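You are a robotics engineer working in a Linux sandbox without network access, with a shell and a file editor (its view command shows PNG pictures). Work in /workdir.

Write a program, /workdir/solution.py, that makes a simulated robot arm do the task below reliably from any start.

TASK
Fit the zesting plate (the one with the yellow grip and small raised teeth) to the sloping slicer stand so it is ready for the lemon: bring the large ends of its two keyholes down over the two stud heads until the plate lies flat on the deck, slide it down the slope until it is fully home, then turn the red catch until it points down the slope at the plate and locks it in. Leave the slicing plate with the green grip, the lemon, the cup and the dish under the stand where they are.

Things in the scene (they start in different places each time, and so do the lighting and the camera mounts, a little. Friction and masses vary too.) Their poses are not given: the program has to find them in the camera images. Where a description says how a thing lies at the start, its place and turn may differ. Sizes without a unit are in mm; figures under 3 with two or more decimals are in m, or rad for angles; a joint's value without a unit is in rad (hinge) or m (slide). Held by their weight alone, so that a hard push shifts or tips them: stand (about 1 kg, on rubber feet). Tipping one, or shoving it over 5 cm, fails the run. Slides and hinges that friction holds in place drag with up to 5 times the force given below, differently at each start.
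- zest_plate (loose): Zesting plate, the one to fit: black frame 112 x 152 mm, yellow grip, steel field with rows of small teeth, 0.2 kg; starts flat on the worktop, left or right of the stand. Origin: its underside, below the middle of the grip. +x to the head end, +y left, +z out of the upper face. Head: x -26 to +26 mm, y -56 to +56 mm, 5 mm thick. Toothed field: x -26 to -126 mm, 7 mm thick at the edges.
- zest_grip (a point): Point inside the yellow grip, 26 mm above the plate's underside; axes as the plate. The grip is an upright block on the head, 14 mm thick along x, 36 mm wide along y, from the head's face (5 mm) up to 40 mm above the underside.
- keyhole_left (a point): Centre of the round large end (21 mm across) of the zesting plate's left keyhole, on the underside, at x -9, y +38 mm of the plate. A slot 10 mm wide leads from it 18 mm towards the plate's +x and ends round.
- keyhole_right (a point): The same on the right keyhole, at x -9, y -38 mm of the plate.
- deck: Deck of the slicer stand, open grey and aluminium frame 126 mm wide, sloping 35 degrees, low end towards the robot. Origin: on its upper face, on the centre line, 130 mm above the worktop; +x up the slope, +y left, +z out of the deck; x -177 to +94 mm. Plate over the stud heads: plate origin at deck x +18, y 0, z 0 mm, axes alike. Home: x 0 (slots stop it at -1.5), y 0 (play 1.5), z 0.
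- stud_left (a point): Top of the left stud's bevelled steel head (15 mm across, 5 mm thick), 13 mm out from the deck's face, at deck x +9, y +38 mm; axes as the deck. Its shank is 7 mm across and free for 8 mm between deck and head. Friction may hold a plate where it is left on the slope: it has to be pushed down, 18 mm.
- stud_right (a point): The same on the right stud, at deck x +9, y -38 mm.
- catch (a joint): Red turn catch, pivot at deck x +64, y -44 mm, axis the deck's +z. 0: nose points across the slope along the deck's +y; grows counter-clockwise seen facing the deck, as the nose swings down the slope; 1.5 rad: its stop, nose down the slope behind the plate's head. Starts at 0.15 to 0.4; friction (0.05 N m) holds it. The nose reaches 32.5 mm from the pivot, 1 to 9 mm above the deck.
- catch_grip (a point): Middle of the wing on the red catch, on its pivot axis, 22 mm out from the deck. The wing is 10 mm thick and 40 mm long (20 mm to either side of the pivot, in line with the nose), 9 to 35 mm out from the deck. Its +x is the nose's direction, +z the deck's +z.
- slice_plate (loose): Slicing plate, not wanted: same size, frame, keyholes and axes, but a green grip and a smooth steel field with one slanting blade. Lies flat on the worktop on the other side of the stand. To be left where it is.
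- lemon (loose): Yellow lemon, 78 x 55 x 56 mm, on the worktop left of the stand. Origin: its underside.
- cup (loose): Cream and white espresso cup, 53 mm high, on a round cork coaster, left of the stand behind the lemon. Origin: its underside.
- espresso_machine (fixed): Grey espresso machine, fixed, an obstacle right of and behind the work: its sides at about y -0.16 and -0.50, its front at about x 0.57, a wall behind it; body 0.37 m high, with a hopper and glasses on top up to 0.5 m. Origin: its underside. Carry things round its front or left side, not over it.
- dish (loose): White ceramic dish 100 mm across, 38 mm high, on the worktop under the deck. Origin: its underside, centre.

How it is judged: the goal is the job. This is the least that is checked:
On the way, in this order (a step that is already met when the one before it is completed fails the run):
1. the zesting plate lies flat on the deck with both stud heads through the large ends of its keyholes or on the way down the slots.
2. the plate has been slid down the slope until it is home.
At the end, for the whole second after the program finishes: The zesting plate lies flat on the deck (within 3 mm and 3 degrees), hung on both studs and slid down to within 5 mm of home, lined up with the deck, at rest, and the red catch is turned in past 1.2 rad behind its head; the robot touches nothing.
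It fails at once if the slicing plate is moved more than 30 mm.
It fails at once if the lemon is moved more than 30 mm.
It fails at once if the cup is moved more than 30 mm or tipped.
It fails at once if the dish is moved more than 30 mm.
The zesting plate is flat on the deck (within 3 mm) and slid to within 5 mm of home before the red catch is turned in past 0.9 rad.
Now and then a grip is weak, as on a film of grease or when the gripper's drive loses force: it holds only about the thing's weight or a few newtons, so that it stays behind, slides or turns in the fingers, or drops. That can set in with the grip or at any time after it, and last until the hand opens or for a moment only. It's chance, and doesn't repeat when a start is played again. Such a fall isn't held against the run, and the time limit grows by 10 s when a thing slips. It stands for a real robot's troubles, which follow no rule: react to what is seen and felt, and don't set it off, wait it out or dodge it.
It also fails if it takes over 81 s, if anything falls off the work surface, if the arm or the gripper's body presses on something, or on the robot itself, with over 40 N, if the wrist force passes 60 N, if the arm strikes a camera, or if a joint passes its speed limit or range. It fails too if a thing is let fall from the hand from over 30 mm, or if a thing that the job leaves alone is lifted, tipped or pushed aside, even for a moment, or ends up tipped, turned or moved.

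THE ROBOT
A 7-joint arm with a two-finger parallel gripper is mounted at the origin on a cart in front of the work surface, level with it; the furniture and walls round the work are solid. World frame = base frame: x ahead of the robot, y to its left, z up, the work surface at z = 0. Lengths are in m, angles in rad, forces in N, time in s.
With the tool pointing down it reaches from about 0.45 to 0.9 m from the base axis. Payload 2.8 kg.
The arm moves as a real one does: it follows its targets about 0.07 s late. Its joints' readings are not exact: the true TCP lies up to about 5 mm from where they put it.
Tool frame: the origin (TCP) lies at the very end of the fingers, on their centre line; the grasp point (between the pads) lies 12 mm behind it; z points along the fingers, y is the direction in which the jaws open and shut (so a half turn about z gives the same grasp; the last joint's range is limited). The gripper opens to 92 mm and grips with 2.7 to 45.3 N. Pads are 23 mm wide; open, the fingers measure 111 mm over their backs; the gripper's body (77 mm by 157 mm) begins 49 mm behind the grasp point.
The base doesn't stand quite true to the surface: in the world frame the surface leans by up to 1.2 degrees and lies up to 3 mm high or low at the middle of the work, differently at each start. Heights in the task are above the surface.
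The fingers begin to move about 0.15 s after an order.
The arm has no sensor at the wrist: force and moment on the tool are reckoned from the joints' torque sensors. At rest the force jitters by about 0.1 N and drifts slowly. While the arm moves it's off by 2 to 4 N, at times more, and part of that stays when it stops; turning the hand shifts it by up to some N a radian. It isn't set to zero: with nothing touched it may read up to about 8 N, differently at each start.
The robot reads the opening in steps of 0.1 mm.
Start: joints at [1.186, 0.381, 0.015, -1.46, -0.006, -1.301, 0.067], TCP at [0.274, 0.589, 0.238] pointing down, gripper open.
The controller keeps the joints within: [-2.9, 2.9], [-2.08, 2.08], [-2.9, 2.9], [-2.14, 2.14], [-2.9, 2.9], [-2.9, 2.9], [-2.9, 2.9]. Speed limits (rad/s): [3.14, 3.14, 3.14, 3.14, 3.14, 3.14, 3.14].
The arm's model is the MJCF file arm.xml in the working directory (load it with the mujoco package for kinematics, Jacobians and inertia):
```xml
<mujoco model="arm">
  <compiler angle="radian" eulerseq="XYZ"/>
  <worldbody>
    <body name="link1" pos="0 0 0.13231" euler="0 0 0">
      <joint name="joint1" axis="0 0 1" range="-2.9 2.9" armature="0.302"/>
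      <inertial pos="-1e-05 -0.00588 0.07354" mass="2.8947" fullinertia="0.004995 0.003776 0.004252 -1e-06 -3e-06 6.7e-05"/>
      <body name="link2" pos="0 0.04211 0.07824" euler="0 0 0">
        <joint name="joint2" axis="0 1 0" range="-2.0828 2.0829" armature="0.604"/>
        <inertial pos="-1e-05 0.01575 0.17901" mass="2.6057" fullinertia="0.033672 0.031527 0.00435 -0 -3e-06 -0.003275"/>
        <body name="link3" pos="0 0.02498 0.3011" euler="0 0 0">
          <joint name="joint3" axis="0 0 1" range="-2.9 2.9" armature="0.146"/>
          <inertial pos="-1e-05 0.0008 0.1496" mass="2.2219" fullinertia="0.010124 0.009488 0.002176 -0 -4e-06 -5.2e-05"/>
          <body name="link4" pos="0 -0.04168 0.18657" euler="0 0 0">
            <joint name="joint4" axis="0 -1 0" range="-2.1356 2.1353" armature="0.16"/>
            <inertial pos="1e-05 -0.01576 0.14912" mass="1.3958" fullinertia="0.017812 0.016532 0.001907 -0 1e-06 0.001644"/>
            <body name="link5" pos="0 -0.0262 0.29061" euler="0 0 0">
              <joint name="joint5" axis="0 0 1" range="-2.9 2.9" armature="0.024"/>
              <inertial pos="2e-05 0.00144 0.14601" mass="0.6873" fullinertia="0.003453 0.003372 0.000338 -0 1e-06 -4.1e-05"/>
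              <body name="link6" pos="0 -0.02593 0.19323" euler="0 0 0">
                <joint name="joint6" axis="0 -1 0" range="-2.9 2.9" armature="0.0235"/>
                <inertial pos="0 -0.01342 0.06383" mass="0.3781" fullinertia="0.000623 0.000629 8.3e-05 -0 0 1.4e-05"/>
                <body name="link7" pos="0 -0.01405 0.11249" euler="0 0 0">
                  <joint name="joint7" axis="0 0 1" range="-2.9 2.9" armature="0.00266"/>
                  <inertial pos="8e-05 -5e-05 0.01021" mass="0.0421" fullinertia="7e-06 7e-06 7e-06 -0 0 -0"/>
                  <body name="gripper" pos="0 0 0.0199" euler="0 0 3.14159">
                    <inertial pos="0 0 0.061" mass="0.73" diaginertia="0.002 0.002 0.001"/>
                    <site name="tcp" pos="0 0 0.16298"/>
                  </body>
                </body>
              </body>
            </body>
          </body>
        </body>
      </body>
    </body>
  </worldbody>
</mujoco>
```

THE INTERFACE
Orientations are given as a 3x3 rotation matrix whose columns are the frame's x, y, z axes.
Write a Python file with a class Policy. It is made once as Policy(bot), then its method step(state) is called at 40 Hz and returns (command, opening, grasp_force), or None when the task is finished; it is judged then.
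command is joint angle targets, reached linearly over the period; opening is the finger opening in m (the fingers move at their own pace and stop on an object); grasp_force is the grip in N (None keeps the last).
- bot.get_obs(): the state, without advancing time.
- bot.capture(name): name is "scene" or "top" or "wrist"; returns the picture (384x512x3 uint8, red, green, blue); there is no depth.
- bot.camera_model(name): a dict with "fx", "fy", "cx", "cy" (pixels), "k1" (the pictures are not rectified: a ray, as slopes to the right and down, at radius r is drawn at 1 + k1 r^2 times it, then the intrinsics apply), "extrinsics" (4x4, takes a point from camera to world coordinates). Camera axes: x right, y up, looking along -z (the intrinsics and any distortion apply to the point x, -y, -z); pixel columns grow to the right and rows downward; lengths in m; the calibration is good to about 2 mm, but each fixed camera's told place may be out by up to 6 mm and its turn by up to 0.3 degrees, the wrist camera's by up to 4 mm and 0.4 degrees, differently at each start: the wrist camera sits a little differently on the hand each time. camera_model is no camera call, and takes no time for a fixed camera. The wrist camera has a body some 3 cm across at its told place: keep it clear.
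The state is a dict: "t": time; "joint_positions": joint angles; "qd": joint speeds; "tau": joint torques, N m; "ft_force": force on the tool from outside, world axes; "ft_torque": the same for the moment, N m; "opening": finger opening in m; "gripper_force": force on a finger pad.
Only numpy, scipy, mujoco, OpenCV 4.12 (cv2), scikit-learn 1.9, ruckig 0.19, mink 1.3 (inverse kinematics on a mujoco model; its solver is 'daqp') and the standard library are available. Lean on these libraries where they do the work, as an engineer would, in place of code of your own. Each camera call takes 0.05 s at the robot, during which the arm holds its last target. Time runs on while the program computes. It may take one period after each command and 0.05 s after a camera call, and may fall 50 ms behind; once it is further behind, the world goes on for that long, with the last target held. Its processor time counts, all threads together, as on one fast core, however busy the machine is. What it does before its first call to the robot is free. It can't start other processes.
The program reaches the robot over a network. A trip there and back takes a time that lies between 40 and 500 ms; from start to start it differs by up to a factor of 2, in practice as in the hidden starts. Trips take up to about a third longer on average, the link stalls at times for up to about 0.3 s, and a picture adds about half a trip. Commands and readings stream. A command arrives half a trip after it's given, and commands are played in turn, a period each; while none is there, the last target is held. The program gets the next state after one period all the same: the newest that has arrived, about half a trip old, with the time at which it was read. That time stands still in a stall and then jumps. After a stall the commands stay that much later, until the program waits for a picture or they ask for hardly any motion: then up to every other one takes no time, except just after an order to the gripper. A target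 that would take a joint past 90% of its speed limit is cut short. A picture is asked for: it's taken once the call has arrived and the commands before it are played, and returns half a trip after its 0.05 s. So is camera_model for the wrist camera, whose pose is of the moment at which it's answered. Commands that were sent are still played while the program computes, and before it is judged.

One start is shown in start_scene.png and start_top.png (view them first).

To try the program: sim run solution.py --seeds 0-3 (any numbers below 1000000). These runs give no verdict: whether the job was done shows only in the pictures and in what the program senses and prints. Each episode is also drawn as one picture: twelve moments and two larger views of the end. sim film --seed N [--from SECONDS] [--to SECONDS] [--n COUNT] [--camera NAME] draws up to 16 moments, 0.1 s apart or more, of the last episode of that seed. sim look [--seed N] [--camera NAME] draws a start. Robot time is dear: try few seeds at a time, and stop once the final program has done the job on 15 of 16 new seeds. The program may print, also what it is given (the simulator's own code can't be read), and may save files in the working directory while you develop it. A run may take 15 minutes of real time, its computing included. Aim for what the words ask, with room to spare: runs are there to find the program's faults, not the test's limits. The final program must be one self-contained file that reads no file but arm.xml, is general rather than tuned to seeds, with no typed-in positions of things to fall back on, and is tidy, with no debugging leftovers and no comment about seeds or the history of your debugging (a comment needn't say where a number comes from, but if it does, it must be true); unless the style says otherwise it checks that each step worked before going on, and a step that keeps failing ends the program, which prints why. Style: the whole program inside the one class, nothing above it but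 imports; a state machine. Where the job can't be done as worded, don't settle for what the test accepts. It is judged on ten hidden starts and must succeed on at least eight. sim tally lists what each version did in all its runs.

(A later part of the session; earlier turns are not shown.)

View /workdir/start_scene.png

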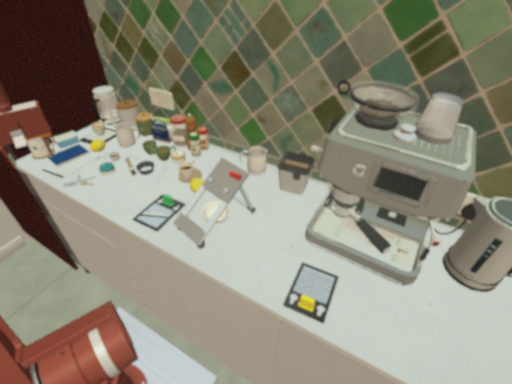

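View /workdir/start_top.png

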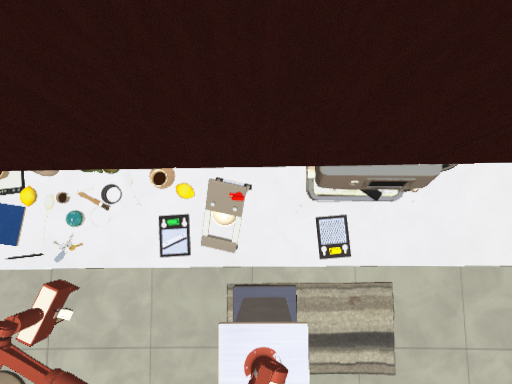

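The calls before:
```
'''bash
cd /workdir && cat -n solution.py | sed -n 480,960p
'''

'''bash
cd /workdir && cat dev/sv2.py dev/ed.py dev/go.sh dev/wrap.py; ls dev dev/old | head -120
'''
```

```text
   480	        viewing = [self.deck_view(), *self.fitting_poses(self.RIGHT)]
   481	        view_cost, self.view_swivel, view_roll = self.best_swivel(viewing, self.USUAL_SWIVEL)
   482	        options = []
   483	        for side in (self.RIGHT, self.LEFT):
   484	            grasp = self.plate @ self.hand(0, 0, self.TIP_HEIGHT, side)
   485	            picking = [grasp, self.backed(grasp, self.CLEARANCE), self.plate_view(side)]
   486	            pick_cost, pick_swivel, pick_roll = self.best_swivel(picking, self.USUAL_SWIVEL)
   487	            deck_cost, deck_swivel, deck_roll = self.best_swivel(self.fitting_poses(side), self.view_swivel)
   488	            turning = abs(pick_roll - deck_roll) + abs(deck_roll - view_roll)
   489	            cost = pick_cost + deck_cost + view_cost + turning + 300 * self.overreach(grasp)
   490	            options.append((cost, side, pick_swivel, deck_swivel))
   491	        cost, self.side, self.pick_swivel, self.deck_swivel = min(options)
   492	        if cost == np.inf:
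   493	            raise RuntimeError("the plate or the stand is out of reach")
   494	
   495	    def plan_turn(self):
   496	        """Chooses the next hold on the catch: (width of the wing in the jaws, lean, goal angle, swivel).
   497	
   498	        In a single turn the gripper's long body swings out to the right. If the espresso machine is
   499	        near, the wing is turned halfway by its faces and then by its ends, with the hand leaning away.
   500	        """
   501	        halfway = np.pi / 4 - self.heading(self.deck)
   502	        if self.catch_angle < halfway - self.CATCH_TOLERANCE:
   503	            width, goal = self.WING_THICKNESS, halfway
   504	        else:
   505	            width, goal = self.WING_LENGTH, self.CATCH_STOP
   506	        options = []
   507	        holds = [(self.WING_THICKNESS, 0.0, self.CATCH_STOP), *((width, lean, goal) for lean in (0.2, 0.35, 0.5))]
   508	        for rank, hold in enumerate(holds):
   509	            sweep = [self.backed(self.catch_grasp(angle, *hold[:2]), back)
   510	                     for angle in np.linspace(self.catch_angle, hold[2], 4) for back in (0, self.CLEARANCE)]
   511	            cost, swivel, _ = self.best_swivel(sweep, self.view_swivel)
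   512	            options.append((cost + rank + 500 * max(map(self.overreach, sweep)), *hold, swivel))
   513	        cost, *choice = min(options)
   514	        if cost == np.inf:
   515	            raise RuntimeError("the catch is out of reach")
   516	        return choice
   517	
   518	    # ------------------------------------------------------------------ motion
   519	
   520	    def fk(self, q):
   521	        self.arm.update(q)
   522	        return self.arm.get_transform_frame_to_world("tcp", "site").as_matrix()
   523	
   524	    def tool(self):
   525	        return self.fk(self.obs["joint_positions"])
   526	
   527	    def elbow_axes(self, tool):
   528	        """Up and left, both square to the line from shoulder to wrist about which the elbow swings."""
   529	        reach = self.apply(tool, self.WRIST) - self.SHOULDER
   530	        left = np.cross([0, 0, 1], reach)
   531	        up = np.cross(reach, left)
   532	        return up / np.linalg.norm(up), left / np.linalg.norm(left)
   533	
   534	    def swivel(self):
   535	        """The elbow's swing in the present command."""
   536	        up, left = self.elbow_axes(self.fk(self.q))
   537	        elbow = self.arm.get_transform_frame_to_world("link4", "body").translation() - self.SHOULDER
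   538	        return np.arctan2(elbow @ left, elbow @ up)
   539	
   540	    def ik(self, tool, swivel, q):
   541	        """Joint angles near q for a tool pose and the elbow's swing; the caller checks the joint limits."""
   542	        up, left = self.elbow_axes(tool)
   543	        elbow = self.SHOULDER + 0.4 * (np.cos(swivel) * up + np.sin(swivel) * left)
   544	        self.tool_task.set_target(mink.SE3.from_matrix(tool))
   545	        self.arm.update(q)
   546	        for _ in range(40):
   547	            facing = self.arm.get_transform_frame_to_world("link4", "body").rotation()
   548	            self.elbow_task.set_target(mink.SE3.from_rotation_and_translation(facing, elbow))
   549	            dq = mink.solve_ik(self.arm, [self.tool_task, self.elbow_task], 1.0, "daqp", 1e-9, limits=[])
   550	            size = np.abs(dq).max()
   551	            self.arm.integrate_inplace(dq * 0.4 / max(size, 0.4), 1.0)
   552	            if size < 2e-3:
   553	                break
   554	        return self.arm.q
   555	
   556	    def joint_path(self, goal, swivel, point):
   557	        """Joint angles along a straight path of `point`, a point in the tool frame."""
   558	        start, start_swivel = self.fk(self.q), self.swivel()
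   559	        turn = Rotation.from_matrix(start[:3, :3].T @ goal[:3, :3]).as_rotvec()
   560	        a, b = self.apply(start, point), self.apply(goal, point)
   561	        for twist in (0.0, -np.copysign(2 * np.pi, turn[2])):       # the short way round, or the long way
   562	            path = [self.q]
   563	            for s in np.linspace(0, 1, 13)[1:]:
   564	                tool = start @ self.delta(np.r_[0, 0, 0, s * turn]) @ self.pose(yaw=s * twist)
   565	                tool[:3, 3] = a + s * (b - a) - tool[:3, :3] @ point
   566	                path.append(self.ik(tool, start_swivel + s * (swivel - start_swivel), path[-1]))
   567	            arrived = np.allclose(self.fk(path[-1]), goal, atol=1e-3)
   568	            if arrived and np.all(np.abs(path) < self.JOINT_LIMITS + 0.015):
   569	                return np.array(path), np.linalg.norm(b - a)
   570	        raise RuntimeError("no path within the joint limits")
   571	
   572	    def move(self, goal, swivel, speed, guard=None, point=np.zeros(3), turn_speed=np.inf):
   573	        """Moves the tool to goal. Brakes and returns False as soon as guard() is true."""
   574	        path, length = self.joint_path(goal, swivel, point)
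   575	        knots = np.linspace(0, 1, len(path))
   576	        spline = CubicSpline(knots, path)
   577	        rates = np.abs(spline(knots, 1)).max(axis=0) + 1e-3
   578	        accel = min(np.min(self.JOINT_ACCEL / rates), 3 * speed / (length + 1e-4))
   579	        profile, now, out = Ruckig(1, self.DT), InputParameter(1), OutputParameter(1)
   580	        now.current_position, now.target_position = [0.0], [1.0]
   581	        now.max_velocity = [min(np.min(np.minimum(self.JOINT_SPEED, turn_speed) / rates), speed / (length + 1e-4))]
   582	        now.max_acceleration, now.max_jerk = [accel], [5 * accel]
   583	        clear, result = True, Result.Working
   584	        while result == Result.Working:
   585	            if clear and guard and guard():
   586	                clear = False
   587	                now.control_interface = ControlInterface.Velocity
   588	                now.max_acceleration, now.max_jerk = [2 * accel], [30 * accel]
   589	            result = profile.update(now, out)
   590	            out.pass_to_input(now)
   591	            self.q = spline(min(out.new_position[0], 1.0))
   592	            yield
   593	        return clear
   594	
   595	    def travel(self, goal, swivel):
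   596	        """Takes the empty hand to goal; if that is far off, by way of a point high above the lane."""
   597	        start = self.fk(self.q)
   598	        behind_lane = start[0, 3] < self.LANE_X - 0.1 and start[2, 3] > 0.2
   599	        if abs(goal[1, 3] - start[1, 3]) > 0.12 and not behind_lane:
   600	            across = max((start[1, 3] + goal[1, 3]) / 2, self.MACHINE_Y + 0.08)
   601	            via = self.levelled(start)
   602	            via[:3, 3] = self.LANE_X + 0.02, across, 0.2
   603	            via_swivel = (self.swivel() + swivel) / 2
   604	            halfway = self.ik(via, via_swivel, self.q)
   605	            halfway[6] = (self.q[6] + self.wrap(self.ik(goal, swivel, halfway)[6])) / 2
   606	            yield from self.move(self.fk(halfway), via_swivel, self.FAST)
   607	        yield from self.move(goal, swivel, self.FAST)
   608	
   609	    def carry_to(self, goal, swivel, guard):
   610	        """Moves the held plate, turning it about its own centre."""
   611	        return (yield from self.move(goal, swivel, self.CARRY, guard, self.apply(self.held, self.PLATE_CENTRE)))
   612	
   613	    def reach_round(self, grasp, swivel, width=GRIP_THICKNESS):
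   614	        """Brings the parted fingers down along their axis to a grasp; false if they bump on the way."""
   615	        self.opening = width + self.SLACK
   616	        yield from self.move(self.backed(grasp, self.CLEARANCE), swivel, self.CARRY)
   617	        return (yield from self.move(grasp, swivel, self.NEAR, self.bump_guard()))
   618	
   619	    def put_down(self, grasp):
   620	        """Lowers the plate in a light grip, in which it can settle however it hangs, and lets go."""
   621	        self.force = self.LIGHT
   622	        if not self.hand_is_empty():
   623	            sunk = max(self.held[2, 3] - self.TIP_HEIGHT, 0.0)
   624	            yield from self.move(self.backed(grasp, sunk + 0.002), self.swivel(), 2.5 * self.CREEP, self.bump_guard())
   625	        yield from self.let_go()
   626	
   627	    def hold(self, seconds):
   628	        for _ in range(round(seconds / self.DT)):
   629	            yield
   630	
   631	    def grip(self, thickness):
   632	        """Closes the fingers; true once they press on something of this thickness."""
   633	        yield from self.hold(0.15)
   634	        self.opening, self.force = 0.0, self.FIRM
   635	        firm_for = 0
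   636	        for _ in range(round(2.0 / self.DT)):
   637	            yield
   638	            firm_for = firm_for + 1 if self.grip_is_firm() else 0
   639	            if firm_for > 4:
   640	                return abs(self.obs["opening"] - thickness) < 0.003
   641	        return False
   642	
   643	    def let_go(self, width=GRIP_THICKNESS):
   644	        """Opens the fingers and draws them back along their own axis."""
   645	        self.opening, self.force = width + self.SLACK, self.LIGHT
   646	        yield from self.hold(0.45)
   647	        yield from self.move(self.backed(self.fk(self.q), self.CLEARANCE), self.swivel(), 2 * self.NEAR)
   648	
   649	    # ------------------------------------------------------------------ models
   650	
   651	    def build_models(self):
   652	        line, arc = self.line, self.arc
   653	        self.bare_deck_edges = np.vstack([      # what a plate on the studs leaves in sight
   654	            line((-21, -63, -2.8), (91, -63, -2.8), 8, 20), line((91, 63, -2.8), (-21, 63, -2.8), 8, 20),
   655	            line((94, -60, -2.8), (94, 60, -2.8), 8, 20),
   656	            arc((9, 38, 9.7), 7.2, 360, 0, 0, 16), arc((9, -38, 9.7), 7.2, 360, 0, 0, 16)])
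   657	        self.deck_edges = np.vstack([
   658	            self.bare_deck_edges, line((-24.1, 60, -2.8), (-24.1, -60, -2.8), 0, 20),
   659	            line((-177.9, 60, 2.5), (-177.9, -60, 2.5), 0, 20),
   660	            line((-174, -63, 2.5), (-138, -63, 2.5), 8, 7), line((-138, 63, 2.5), (-174, 63, 2.5), 8, 7)])
   661	        self.plate_edges = np.vstack([
   662	            line((26, -54, 5), (26, 54, 5), 5, 20), line((-126, 54, 5.7), (-126, -54, 5.7), 4.7, 16),
   663	            line((24, 56, 5), (-24, 56, 5), 5, 8), line((-24, -56, 5), (24, -56, 5), 5, 8),
   664	            line((-28, 56, 5.7), (-124, 56, 5.7), 4.7, 14), line((-124, -56, 5.7), (-28, -56, 5.7), 4.7, 14),
   665	            line((-114, 46.1, 5), (-28, 46.1, 5), 0, 14), line((-28, -46.1, 5), (-114, -46.1, 5), 0, 14),
   666	            line((-116.2, -44, 5), (-116.2, 44, 5), 0, 12), line((-25.85, 44, 5), (-25.85, -44, 5), 0, 18),
   667	            arc((-9, 38, 5), 10.5, 315, 45, 5, 14), arc((-9, -38, 5), 10.5, 315, 45, 5, 14)])
   668	        rim = [(11 * np.cos(a), 11 * np.sin(a)) for a in np.linspace(0, 2 * np.pi, 12, endpoint=False)]
   669	        self.catch_parts = [                    # hub, nose and wing, the nose along +y
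   670	            np.array([(x, y, z) for x, y in rim for z in (1, 8)]) / 1000,
   671	            self.box((-5, 5), (0, 32.5), (1, 8.5)), self.box((-4.7, 4.7), (-19.5, 19.5), (9, 34))]
   672	        self.hand_outline = np.vstack([         # points on the gripper's body and on the wrist camera
   673	            self.box((-39, 0, 39), np.linspace(-79, 79, 7), (-61, -130)), self.box((83,), (-27, 3), (-143,))])
   674	
   675	    def finger_edges(self, opening):
   676	        """Edges of the red fingers against their pads and the background, in the tool frame."""
   677	        edges = []
   678	        for side in (1, -1):
   679	            pad, tip, root = (side * (opening * 500 + y) for y in (2.83, 6.68, 9.25))
   680	            for a, b, count in (((10.93, pad, -6), (10.93, pad, -38), 12), ((9, pad, -40.05), (-6, pad, -40.05), 10),
   681	                                ((11.29, tip - side, 0), (11.29, pad + side, 0), 4),
   682	                                ((11.47, root, -40), (11.29, tip, 0), 12)):
   683	                edges.append(self.line(*(a, b)[::side], 0, count))
   684	        return np.vstack(edges)
   685	
   686	    @staticmethod
   687	    def edge_samples(points, tangents, depth):
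   688	        """Per sample: a point on the upper rim, one on the lower rim, and one further along the edge.
   689	
   690	        Seen from above, an edge has its darker side on the left.
   691	        """
   692	        return np.stack([points, points - [0, 0, depth], points + tangents], axis=1) / 1000
   693	
   694	    def line(self, a, b, depth, count):
   695	        points = np.linspace(a, b, 2 * count + 1)[1::2]
   696	        along = np.subtract(b, a)
   697	        return self.edge_samples(points, along / np.linalg.norm(along), depth)
   698	
   699	    def arc(self, centre, radius, start, stop, depth, count):
   700	        a = np.radians(np.linspace(start, stop, 2 * count + 1)[1::2])
   701	        outward = np.column_stack([np.cos(a), np.sin(a), 0 * a])
   702	        return self.edge_samples(centre + radius * outward, np.cross([0, 0, np.sign(stop - start)], outward), depth)
   703	
   704	    @staticmethod
   705	    def box(xs, ys, zs):
   706	        return np.array(list(itertools.product(xs, ys, zs))) / 1000
   707	
   708	    # ------------------------------------------------------------------ vision
   709	
   710	    def picture(self, name):
   711	        """A view: the camera's model, its picture, and a mask of the pixels that are of no use."""
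   712	        rgb = self.bot.capture(name).astype(np.float32)
   713	        self.obs = self.bot.get_obs()
   714	        if name == "wrist":
   715	            view = dict(self.lens, extrinsics=self.tool() @ self.mount)
   716	        else:
   717	            view = dict(self.bot.camera_model(name))
   718	        view.update(rgb=rgb, grey=rgb[..., 1].copy(), hidden=np.zeros(rgb.shape[:2], np.uint8))
   719	        return view
   720	
   721	    def look(self, ignore=None):
   722	        """Lets the arm come to rest and takes a wrist picture; masks the hand, and a plate at `ignore`."""
   723	        yield from self.hold(0.6)
   724	        view = self.picture("wrist")
   725	        half = self.obs["opening"] * 500
   726	        parts = [self.box((-40, 7), (-80, 80), (-61,))]
   727	        for side in (1, -1):
   728	            parts.append(self.box((-13, 13), side * (half + np.array([-2, 11])), (2, -61)))
   729	            parts.append(self.box((-13, 13), side * (half + np.array([5, 55])), (-61,)))
   730	        view["hidden"] = self.silhouette(view, self.tool(), parts)
   731	        if ignore is not None:
   732	            view["hidden"] |= self.silhouette(view, ignore, [self.box((-131, 31), (-60, 60), (0, 10))])
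   733	        return view
   734	
   735	    def calibrate_wrist(self):
   736	        """Corrects the camera's told place on the hand from where it sees the fingers."""
   737	        self.lens = self.bot.camera_model("wrist")
   738	        self.obs = self.bot.get_obs()
   739	        self.mount = np.linalg.inv(self.tool()) @ self.lens["extrinsics"]
   740	        view = self.picture("wrist")
   741	        tool, edges = self.tool(), self.finger_edges(self.obs["opening"])
   742	        not_red = 150 * np.minimum(view["grey"] / (view["rgb"][..., 0] + 1), 0.85)
   743	        seen, _ = self.fit(dict(view, grey=not_red), edges, tool, 0.003, 0.001, reach=20, mask_colours=False)
   744	        seen, match = self.fit(view, edges, seen, 0.003, 0.001, reach=3, mask_colours=False)
   745	        self.mount = np.linalg.inv(seen) @ view["extrinsics"]
   746	        return match > 0.6
   747	
   748	    @staticmethod
   749	    def red(view):
   750	        r, g, b = np.moveaxis(view["rgb"], 2, 0)
   751	        return (r > 60) & (r > 1.8 * g) & (r > 1.8 * b)
   752	
   753	    @staticmethod
   754	    def yellow(view):
   755	        r, g, b = np.moveaxis(view["rgb"], 2, 0)
   756	        return (r > 60) & (g > 0.6 * r) & (g < 1.15 * r) & (b < 0.5 * g)
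   757	
   758	    def spots(self, view, mask, plane, height):
   759	        """Where the mask's blobs lie within the arm's reach, if they are `height` above a plane."""
   760	        _, _, stats, centres = cv2.connectedComponentsWithStats(mask.astype(np.uint8))
   761	        lens = np.array([[view["fx"], 0, view["cx"]], [0, view["fy"], view["cy"]], [0, 0, 1]])
   762	        eye = np.linalg.inv(plane) @ view["extrinsics"]
   763	        for centre in centres[1:][stats[1:, cv2.CC_STAT_AREA] >= 5]:
   764	            x, y = cv2.undistortPoints(centre[None, None], lens, np.array([view["k1"], 0, 0, 0]))[0, 0]
   765	            ray = eye[:3, :3] @ [x, -y, -1]
   766	            spot = eye[:3, 3] + ray * (height - eye[2, 3]) / ray[2]
   767	            world = self.apply(plane, spot)
   768	            if world[0] > 0.3 and np.linalg.norm(world[:2]) < 0.85:
   769	                yield spot
   770	
   771	    def find_stand(self, views):
   772	        """The deck's rough pose: the red spot round which its outline is seen best."""
   773	        catch = self.apply(self.pose(pitch=-self.SLOPE), np.array([*self.PIVOT, 0.018]))
   774	        found = [(None, 0.2)]
   775	        for view in views:
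   776	            for x, y, _ in self.spots(view, self.red(view), np.eye(4), self.DECK_HEIGHT + catch[2]):
   777	                guess = self.pose(x - catch[0], y - catch[1], self.DECK_HEIGHT, pitch=-self.SLOPE)
   778	                found.append(self.search(views, self.deck_edges, guess, 0.024, np.radians(range(-30, 31, 3)), 0.006))
   779	        return max(found, key=lambda f: f[1])[0]
   780	
   781	    def find_plate(self, views, planes):
   782	        """The plate's rough pose on one of the planes: the yellow spot with a black frame round it."""
   783	        found = [(None, 0.45)]
   784	        for view, plane in itertools.product(views, planes):
   785	            for x, y, _ in self.spots(view, self.yellow(view), plane, 0.028):
   786	                found.append(self.search([view], self.plate_edges, plane @ self.pose(x, y), 0.008,
   787	                                         np.radians(range(0, 360, 4)), axes=plane))
   788	        return max(found, key=lambda f: f[1])[0]
   789	
   790	    def find_catch(self, view, deck):
   791	        """The catch's angle: the one at which its silhouette covers the red pixels best."""
   792	        pivot = deck @ self.pose(*self.PIVOT)
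   793	        near = self.silhouette(view, pivot, [self.box((-38, 38), (-38, 38), (0, 38))]) > view["hidden"]
   794	        red = self.red(view) & near
   795	        angles = np.arange(0.0, 1.7, 0.02)
   796	        overlaps = []
   797	        for angle in angles:
   798	            shape = self.silhouette(view, pivot @ self.pose(yaw=angle), self.catch_parts) > view["hidden"]
   799	            overlaps.append(np.count_nonzero(shape & red) / max(np.count_nonzero(shape | red), 1))
   800	        best = np.array(overlaps) > max(overlaps) - 0.015
   801	        return angles[best].mean() if max(overlaps) > 0.6 else None
   802	
   803	    def search(self, views, edges, guess, span, yaws, step=0.004, axes=np.eye(4)):
   804	        """Tries shifts and turns of guess in the xy plane of `axes`: (pose, contrast across its edges)."""
   805	        points = edges[::3, 0]
   806	        across = np.cross(edges[::3, 2] - points, [0, 0, step * 1000])
   807	        probes = np.vstack([points + across, points - across])
   808	        grid = np.arange(-span, span + step / 2, step)
   809	        shifts = np.array([x * axes[:3, 0] + y * axes[:3, 1] for x in grid for y in grid])
   810	        turned = np.array([self.delta(np.r_[0, 0, 0, yaw * axes[:3, 2]]) @ guess for yaw in yaws])
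   811	        turned[:, :3, 3] = guess[:3, 3]
   812	        world = np.array([self.apply(pose, probes) for pose in turned])[:, None] + shifts[:, None]
   813	        score = 0.0
   814	        for view in views:
   815	            shade = np.where(view["hidden"], np.nan, np.log(view["grey"] + 20))
   816	            light, dark = np.split(self.sample(shade, self.project(view, world)), 2, axis=-1)
   817	            score = score + np.nan_to_num(np.tanh((light - dark) / 0.4)).mean(axis=-1) / len(views)
   818	        turn, shift = np.unravel_index(score.argmax(), score.shape)
   819	        return self.pose(*shifts[shift]) @ turned[turn], score.max()
   820	
   821	    def fit(self, view, edges, guess, shift_spread, tilt_spread, reach=8, mask_colours=True):
   822	        """Fits an edge model to a view: (pose, share of the edge in sight that was found in place).
   823	
   824	        The spreads say how far the pose is expected to be from guess; reach is that in pixels.
   825	        """
   826	        hidden = view["hidden"]
   827	        if mask_colours:
   828	            hidden = cv2.dilate(hidden | self.red(view) | self.yellow(view), np.ones((5, 5), np.uint8))
   829	        spread = np.array([shift_spread] * 3 + [tilt_spread] * 2 + [max(tilt_spread, 0.01)])
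   830	        x = np.zeros(6)
   831	        for radius in (reach, reach, reach / 2, 3, 2):
   832	            points, pixels, normals, in_sight = self.trace(view, hidden, edges, guess @ self.delta(x * spread), radius)
   833	
   834	            def residuals(x):
   835	                drawn = self.project(view, self.apply(guess @ self.delta(x * spread), points))
   836	                return np.r_[np.sum((drawn - pixels) * normals, axis=1), x]
   837	
   838	            def loss(z, scale=(radius / 5) ** 2):
   839	                """Cauchy loss on the edges, plain squares on the departure from guess."""
   840	                rho = np.array([scale * np.log1p(z / scale), 1 / (1 + z / scale), 0 * z])
   841	                rho[0, -6:], rho[1, -6:] = z[-6:], 1
   842	                return rho
   843	
   844	            result = least_squares(residuals, x, loss=loss, max_nfev=10)
   845	            x = result.x
   846	        return guess @ self.delta(x * spread), np.sum(np.abs(result.fun[:-6]) < 0.8) / max(in_sight, 30)
   847	
   848	    def trace(self, view, hidden, edges, pose, radius):
   849	        """Seeks the strongest dark-to-light step across each edge sample, within radius pixels."""
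   850	        drawn = self.project(view, self.apply(pose, edges))
   851	        along = drawn[:, 2] - drawn[:, 0]
   852	        along /= np.linalg.norm(along, axis=1, keepdims=True)
   853	        normals = along[:, ::-1] * [-1, 1]
   854	        rows = np.arange(len(edges))
   855	        rim = (np.sum((drawn[:, 1] - drawn[:, 0]) * normals, axis=1) > 0).astype(int)     # the outer one
   856	        centres = drawn[rows, rim]
   857	        offsets = np.arange(-radius - 1, radius + 1.1, 0.25)
   858	        scan = centres[:, None] + offsets[:, None] * normals[:, None]
   859	        shade = np.mean([self.sample(view["grey"], scan + k * along[:, None]) for k in (-1, 0, 1)], axis=0)
   860	        rise, offsets = shade[:, 6:] - shade[:, :-6], offsets[3:-3]
   861	        peak = np.argmax(rise * (1 - 0.5 * (offsets / radius) ** 2), axis=1)
   862	        strength = rise[rows, peak]
   863	        weights = np.maximum(rise - 0.6 * strength[:, None], 0) * (np.abs(offsets - offsets[peak, None]) < 1.3)
   864	        pixels = centres + normals * (weights @ offsets / (weights.sum(axis=1) + 1e-9))[:, None]
   865	        in_frame = np.all((centres > 3) & (centres < np.array(hidden.shape[::-1]) - 4), axis=1)
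   866	        in_sight = in_frame & (self.sample(hidden, centres[None])[0] == 0)
   867	        found = in_sight & (strength > 8) & (peak > 0) & (peak < len(offsets) - 1)
   868	        return edges[rows, rim][found], pixels[found], normals[found], in_sight.sum()
   869	
   870	    def silhouette(self, view, pose, parts):
   871	        mask = np.zeros_like(view["hidden"])
   872	        for part in parts:
   873	            corners = np.round(16 * self.project(view, self.apply(pose, part))).astype(np.int32)
   874	            cv2.fillConvexPoly(mask, cv2.convexHull(corners), 1, shift=4)
   875	        return mask
   876	
   877	    @staticmethod
   878	    def project(view, points):
   879	        eye = view["extrinsics"]
   880	        local = (points - eye[:3, 3]) @ eye[:3, :3]
   881	        x, y = -local[..., 0] / local[..., 2], local[..., 1] / local[..., 2]
   882	        stretch = 1 + view["k1"] * (x * x + y * y)
   883	        return np.stack([view["cx"] + view["fx"] * stretch * x, view["cy"] + view["fy"] * stretch * y], axis=-1)
   884	
   885	    @staticmethod
   886	    def sample(image, pixels):
   887	        grid = pixels.reshape(-1, pixels.shape[-2], 2).astype(np.float32)
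   888	        values = cv2.remap(image, grid, None, cv2.INTER_LINEAR, borderMode=cv2.BORDER_REPLICATE)
   889	        return values.reshape(pixels.shape[:-1])
   890	
   891	    # ------------------------------------------------------------------ geometry
   892	
   893	    @staticmethod
   894	    def pose(x=0.0, y=0.0, z=0.0, yaw=0.0, pitch=0.0, roll=0.0):
   895	        pose = np.eye(4)
   896	        pose[:3, :3] = Rotation.from_euler("ZYX", [yaw, pitch, roll]).as_matrix()
   897	        pose[:3, 3] = x, y, z
   898	        return pose
   899	
   900	    @staticmethod
   901	    def delta(x):
   902	        """Pose from a shift and a rotation vector."""
   903	        pose = np.eye(4)
   904	        pose[:3, :3], pose[:3, 3] = cv2.Rodrigues(x[3:])[0], x[:3]
   905	        return pose
   906	
   907	    @staticmethod
   908	    def apply(pose, points):
   909	        return points @ pose[:3, :3].T + pose[:3, 3]
   910	
   911	    @staticmethod
   912	    def angle(pose):
   913	        return Rotation.from_matrix(pose[:3, :3]).magnitude()
   914	
   915	    @staticmethod
   916	    def heading(pose):
   917	        return np.arctan2(pose[1, 0], pose[0, 0])
   918	
   919	    @staticmethod
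   920	    def wrap(angle):
   921	        return (angle + np.pi) % (2 * np.pi) - np.pi
```

```text
import sys,pickle,glob;sys.path.insert(0,'.')
from solution import *
np.set_printoptions(precision=2,suppress=True,linewidth=200)
S=[]
for f in sorted(glob.glob('dev/r_*.pkl')+glob.glob('dev/old/r_*.pkl')):
    D=pickle.load(open(f,'rb'));vs=[]
    for i in(1,2):
        v=D['views'][i][3];v['rgb']=v['rgb'].astype(np.float32);v['grey']=v['rgb'][...,1].copy();vs.append(v)
    T=[x for x in D['fits'] if x[1]=='deck']
    S.append((vs,T[0][3] if T else Policy.pose(.645,-.015,.13,yaw=.17)))
def mk(kind,tau):
    class P(Policy):
      def search(self, views, edges, guess, span, yaws, step=0.004, axes=np.eye(4)):
        points = edges[::3, 0]
        across = np.cross(edges[::3, 2] - points, [0, 0, step * 1000])
        probes = np.vstack([points + across, points - across])
        grid = np.arange(-span, span + step / 2, step)
        shifts = np.array([x * axes[:3, 0] + y * axes[:3, 1] for x in grid for y in grid])
        turned = np.array([self.delta(np.r_[0, 0, 0, yaw * axes[:3, 2]]) @ guess for yaw in yaws])
        turned[:, :3, 3] = guess[:3, 3]
        world = np.array([self.apply(pose, probes) for pose in turned])[:, None] + shifts[:, None]
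        score = 0.0
        for view in views:
            uv=self.project(view,world);L=np.log(view['rgb']+20)
            c=np.stack([self.sample(L[...,k].copy(),uv) for k in range(3)]);a,b=np.split(c,2,axis=-1)
            if kind=='g':s=np.tanh((a-b)[1]/tau)
            if kind=='sum':s=np.tanh((a-b).mean(0)/tau)
            if kind=='max':s=np.tanh((a-b).max(0)/tau)
            if kind=='uni':
                m=np.median(b,axis=-1,keepdims=True);s=np.tanh(np.linalg.norm(a-m,axis=0)/tau)-np.tanh(np.linalg.norm(b-m,axis=0)/tau)
            score=score+s.mean(-1)/len(views)
        turn, shift = np.unravel_index(score.argmax(), score.shape)
        r=self.pose(*shifts[shift]) @ turned[turn], score.max();self.sc.append(r);return r
    return P(None)
for kind,tau in(('g',.1),('sum',.1),('sum',.05),('max',.1),('uni',.15),('uni',.3)):
    p=mk(kind,tau);G=[];B=[];E=[]
    for vs,T in S:
        p.sc=[];p.find_stand(vs);ok=[np.linalg.norm(x[0][:2,3]-T[:2,3])<.03 for x in p.sc]
        g=max([x for x,o in zip(p.sc,ok) if o],key=lambda x:x[1],default=(T,0));G.append(g[1]);E.append([*np.abs(g[0]-T)[:2,3]*1e3,abs(p.heading(g[0])-p.heading(T))*57]);B.append(max([x[1] for x,o in zip(p.sc,ok) if not o],default=0))
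    print(kind,tau,'good',np.sort(G)[:5],'bad',np.sort(B)[-4:],'gap',np.sort(np.array(G)-B)[:4],'err',np.max(E,0))
s=open('solution.py').read()
def rep(a,b):
    global s
    assert s.count(a)==1,a
    s=s.replace(a,b)
def between(a,b,new):
    global s
    i=s.index(a);j=s.index(b,i);s=s[:i]+new+s[j:]
def save(): open('solution.py','w').write(s)
cd /workdir; (cat solution.py; echo "FAULT=${2:-None}"; cat dev/wrap.py) > dev/t.py; sim run dev/t.py --seeds $1


class Policy(Policy):
    def __init__(s, bot):
        super().__init__(bot); s.log=[]; s.views=[]; s.fits=[]; s.last=None
        np.set_printoptions(precision=2,suppress=True,linewidth=200)
    def fmt(s,T): return f"{T[:3,3]*1e3} {np.degrees(Rotation.from_matrix(T[:3,:3]).as_euler('ZYX'))}"
    def picture(s,name):
        v=super().picture(name); s.views.append((name,s.state,s.obs,v)); return v
    def fit(s,view,edges,guess,*a,**k):
        T,m=super().fit(view,edges,guess,*a,**k)
        n='plate' if edges is s.plate_edges else 'deck' if edges is s.deck_edges else 'bare' if edges is s.bare_deck_edges else 'hand'
        s.fits.append((len(s.views)-1,n,edges,T,m))
        x=''
        if n=='plate' and s.state in('lower','check_home','check_locked'): x=' rel '+s.fmt(np.linalg.inv(s.deck)@T)
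        if n=='deck' or s.state=='inspect_plate': x=' abs '+s.fmt(T)
        s.out.append(f"   {n} m={m:.2f} d {s.fmt(np.linalg.inv(guess)@T)}{x}")
        return T,m
    out=[];t0=None;over=False
    def find_catch(s,*a):
        r=super().find_catch(*a); s.out.append(f'   catch {r}'); return r
    def over_studs(s,h):
        T=super().over_studs(h)
        if FAULT and FAULT[0]=='skew' and not s.setbacks.get('lower'): T[:3,3]+=s.deck[:3,1]*.009
        return T
    def is_home(s,p):
        return super().is_home(p) and not (FAULT and FAULT[0]=='skew' and not s.straddled)
    straddled=False
    def step(s,st):
        s.straddled|=s.state=='straddle'
        if FAULT and FAULT[0]=='turn_catch': s.STOP_X=-.0015 if s.setbacks.get('check_home') else .009
        try: r=super().step(st)
        except Exception:
            import traceback; traceback.print_exc(); print(traceback.format_exc()); r=None
        if FAULT and r:
            if s.t0 is None and s.state==FAULT[0]: s.t0=st['t']
            if s.t0 is not None and not s.over:
                dt=st['t']-s.t0-FAULT[1]
                if dt>FAULT[3] or (dt>0 and r[1]>0): s.over=True
                elif dt>0 and FAULT[2]=='open': r=(r[0],.03,r[2])
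                elif dt>0: r=(r[0],.04,r[2]) if FAULT[2]=='drop' else (r[0],r[1],FAULT[2])
        s.log.append((st,r,s.state))
        if s.state!=s.last: s.out.append(f"{s.obs['t']:.1f} {s.state}"); s.last=s.state
        if FAULT==('dump',) and s.state=='turn_catch' and len(s.log)%10==0:
            import pickle; pickle.dump((s.log[-400:],s.deck),open('dev/dump.pkl','wb'))
        if r is None:
            import pickle,os
            f='dev/r_%d'%abs(s.views[1][3]['extrinsics'][0,3]*1e6)
            pickle.dump(dict(log=s.log,fits=s.fits,views=[(n,a,o,{k:(x.astype(np.uint8) if k=='rgb' else x) for k,x in v.items() if k!='grey'}) for n,a,o,v in s.views]),open(f+'.pkl','wb'))
            open(f+'.txt','w').write('\n'.join(s.out)+'\n')
            print(f,'side',s.side,np.array([s.pick_swivel,s.deck_swivel,s.view_swivel])); print(*[l for l in s.out if 'rel' in l][-3:],sep='\n')
        return r
dev:
base.py
bundle.py
d_2871.pkl
d_2878.pkl
d_2966.pkl
d_3753.pkl
dd.py
dry.py
dry1.txt
dry2.py
dry2.txt
dry3.txt
dry4.txt
dump.pkl
ed.py
go.sh
ik.py
ik2.py
ik3.py
k.py
ls.txt
m.png
m2.png
off.py
old
p0.pkl
p0.py
p1.py
r_478367.pkl
r_478367.txt
r_480481.pkl
r_480481.txt
r_484241.pkl
r_484241.txt
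show.py
sv.py
sv2.py
t.py
v1.py
view.py
wrap.py

dev/old:
r_439685.pkl
r_439685.txt
r_459099.pkl
r_459099.txt
r_459696.pkl
r_459696.txt
r_462960.pkl
r_462960.txt
r_469205.pkl
r_469205.txt
r_469946.pkl
r_469946.txt
r_471798.pkl
r_471798.txt
r_472369.pkl
r_472369.txt
r_477683.pkl
r_477683.txt
r_482177.pkl
r_482177.txt
r_483888.pkl
r_483888.txt
r_488279.pkl
r_488279.txt
r_497274.pkl
r_497274.txt
r_500526.pkl
r_500526.txt
r_502005.pkl
r_502005.txt
r_505686.pkl
r_505686.txt
r_514621.pkl
r_514621.txt
r_515248.pkl
r_515248.txt
r_520292.pkl
r_520292.txt
```

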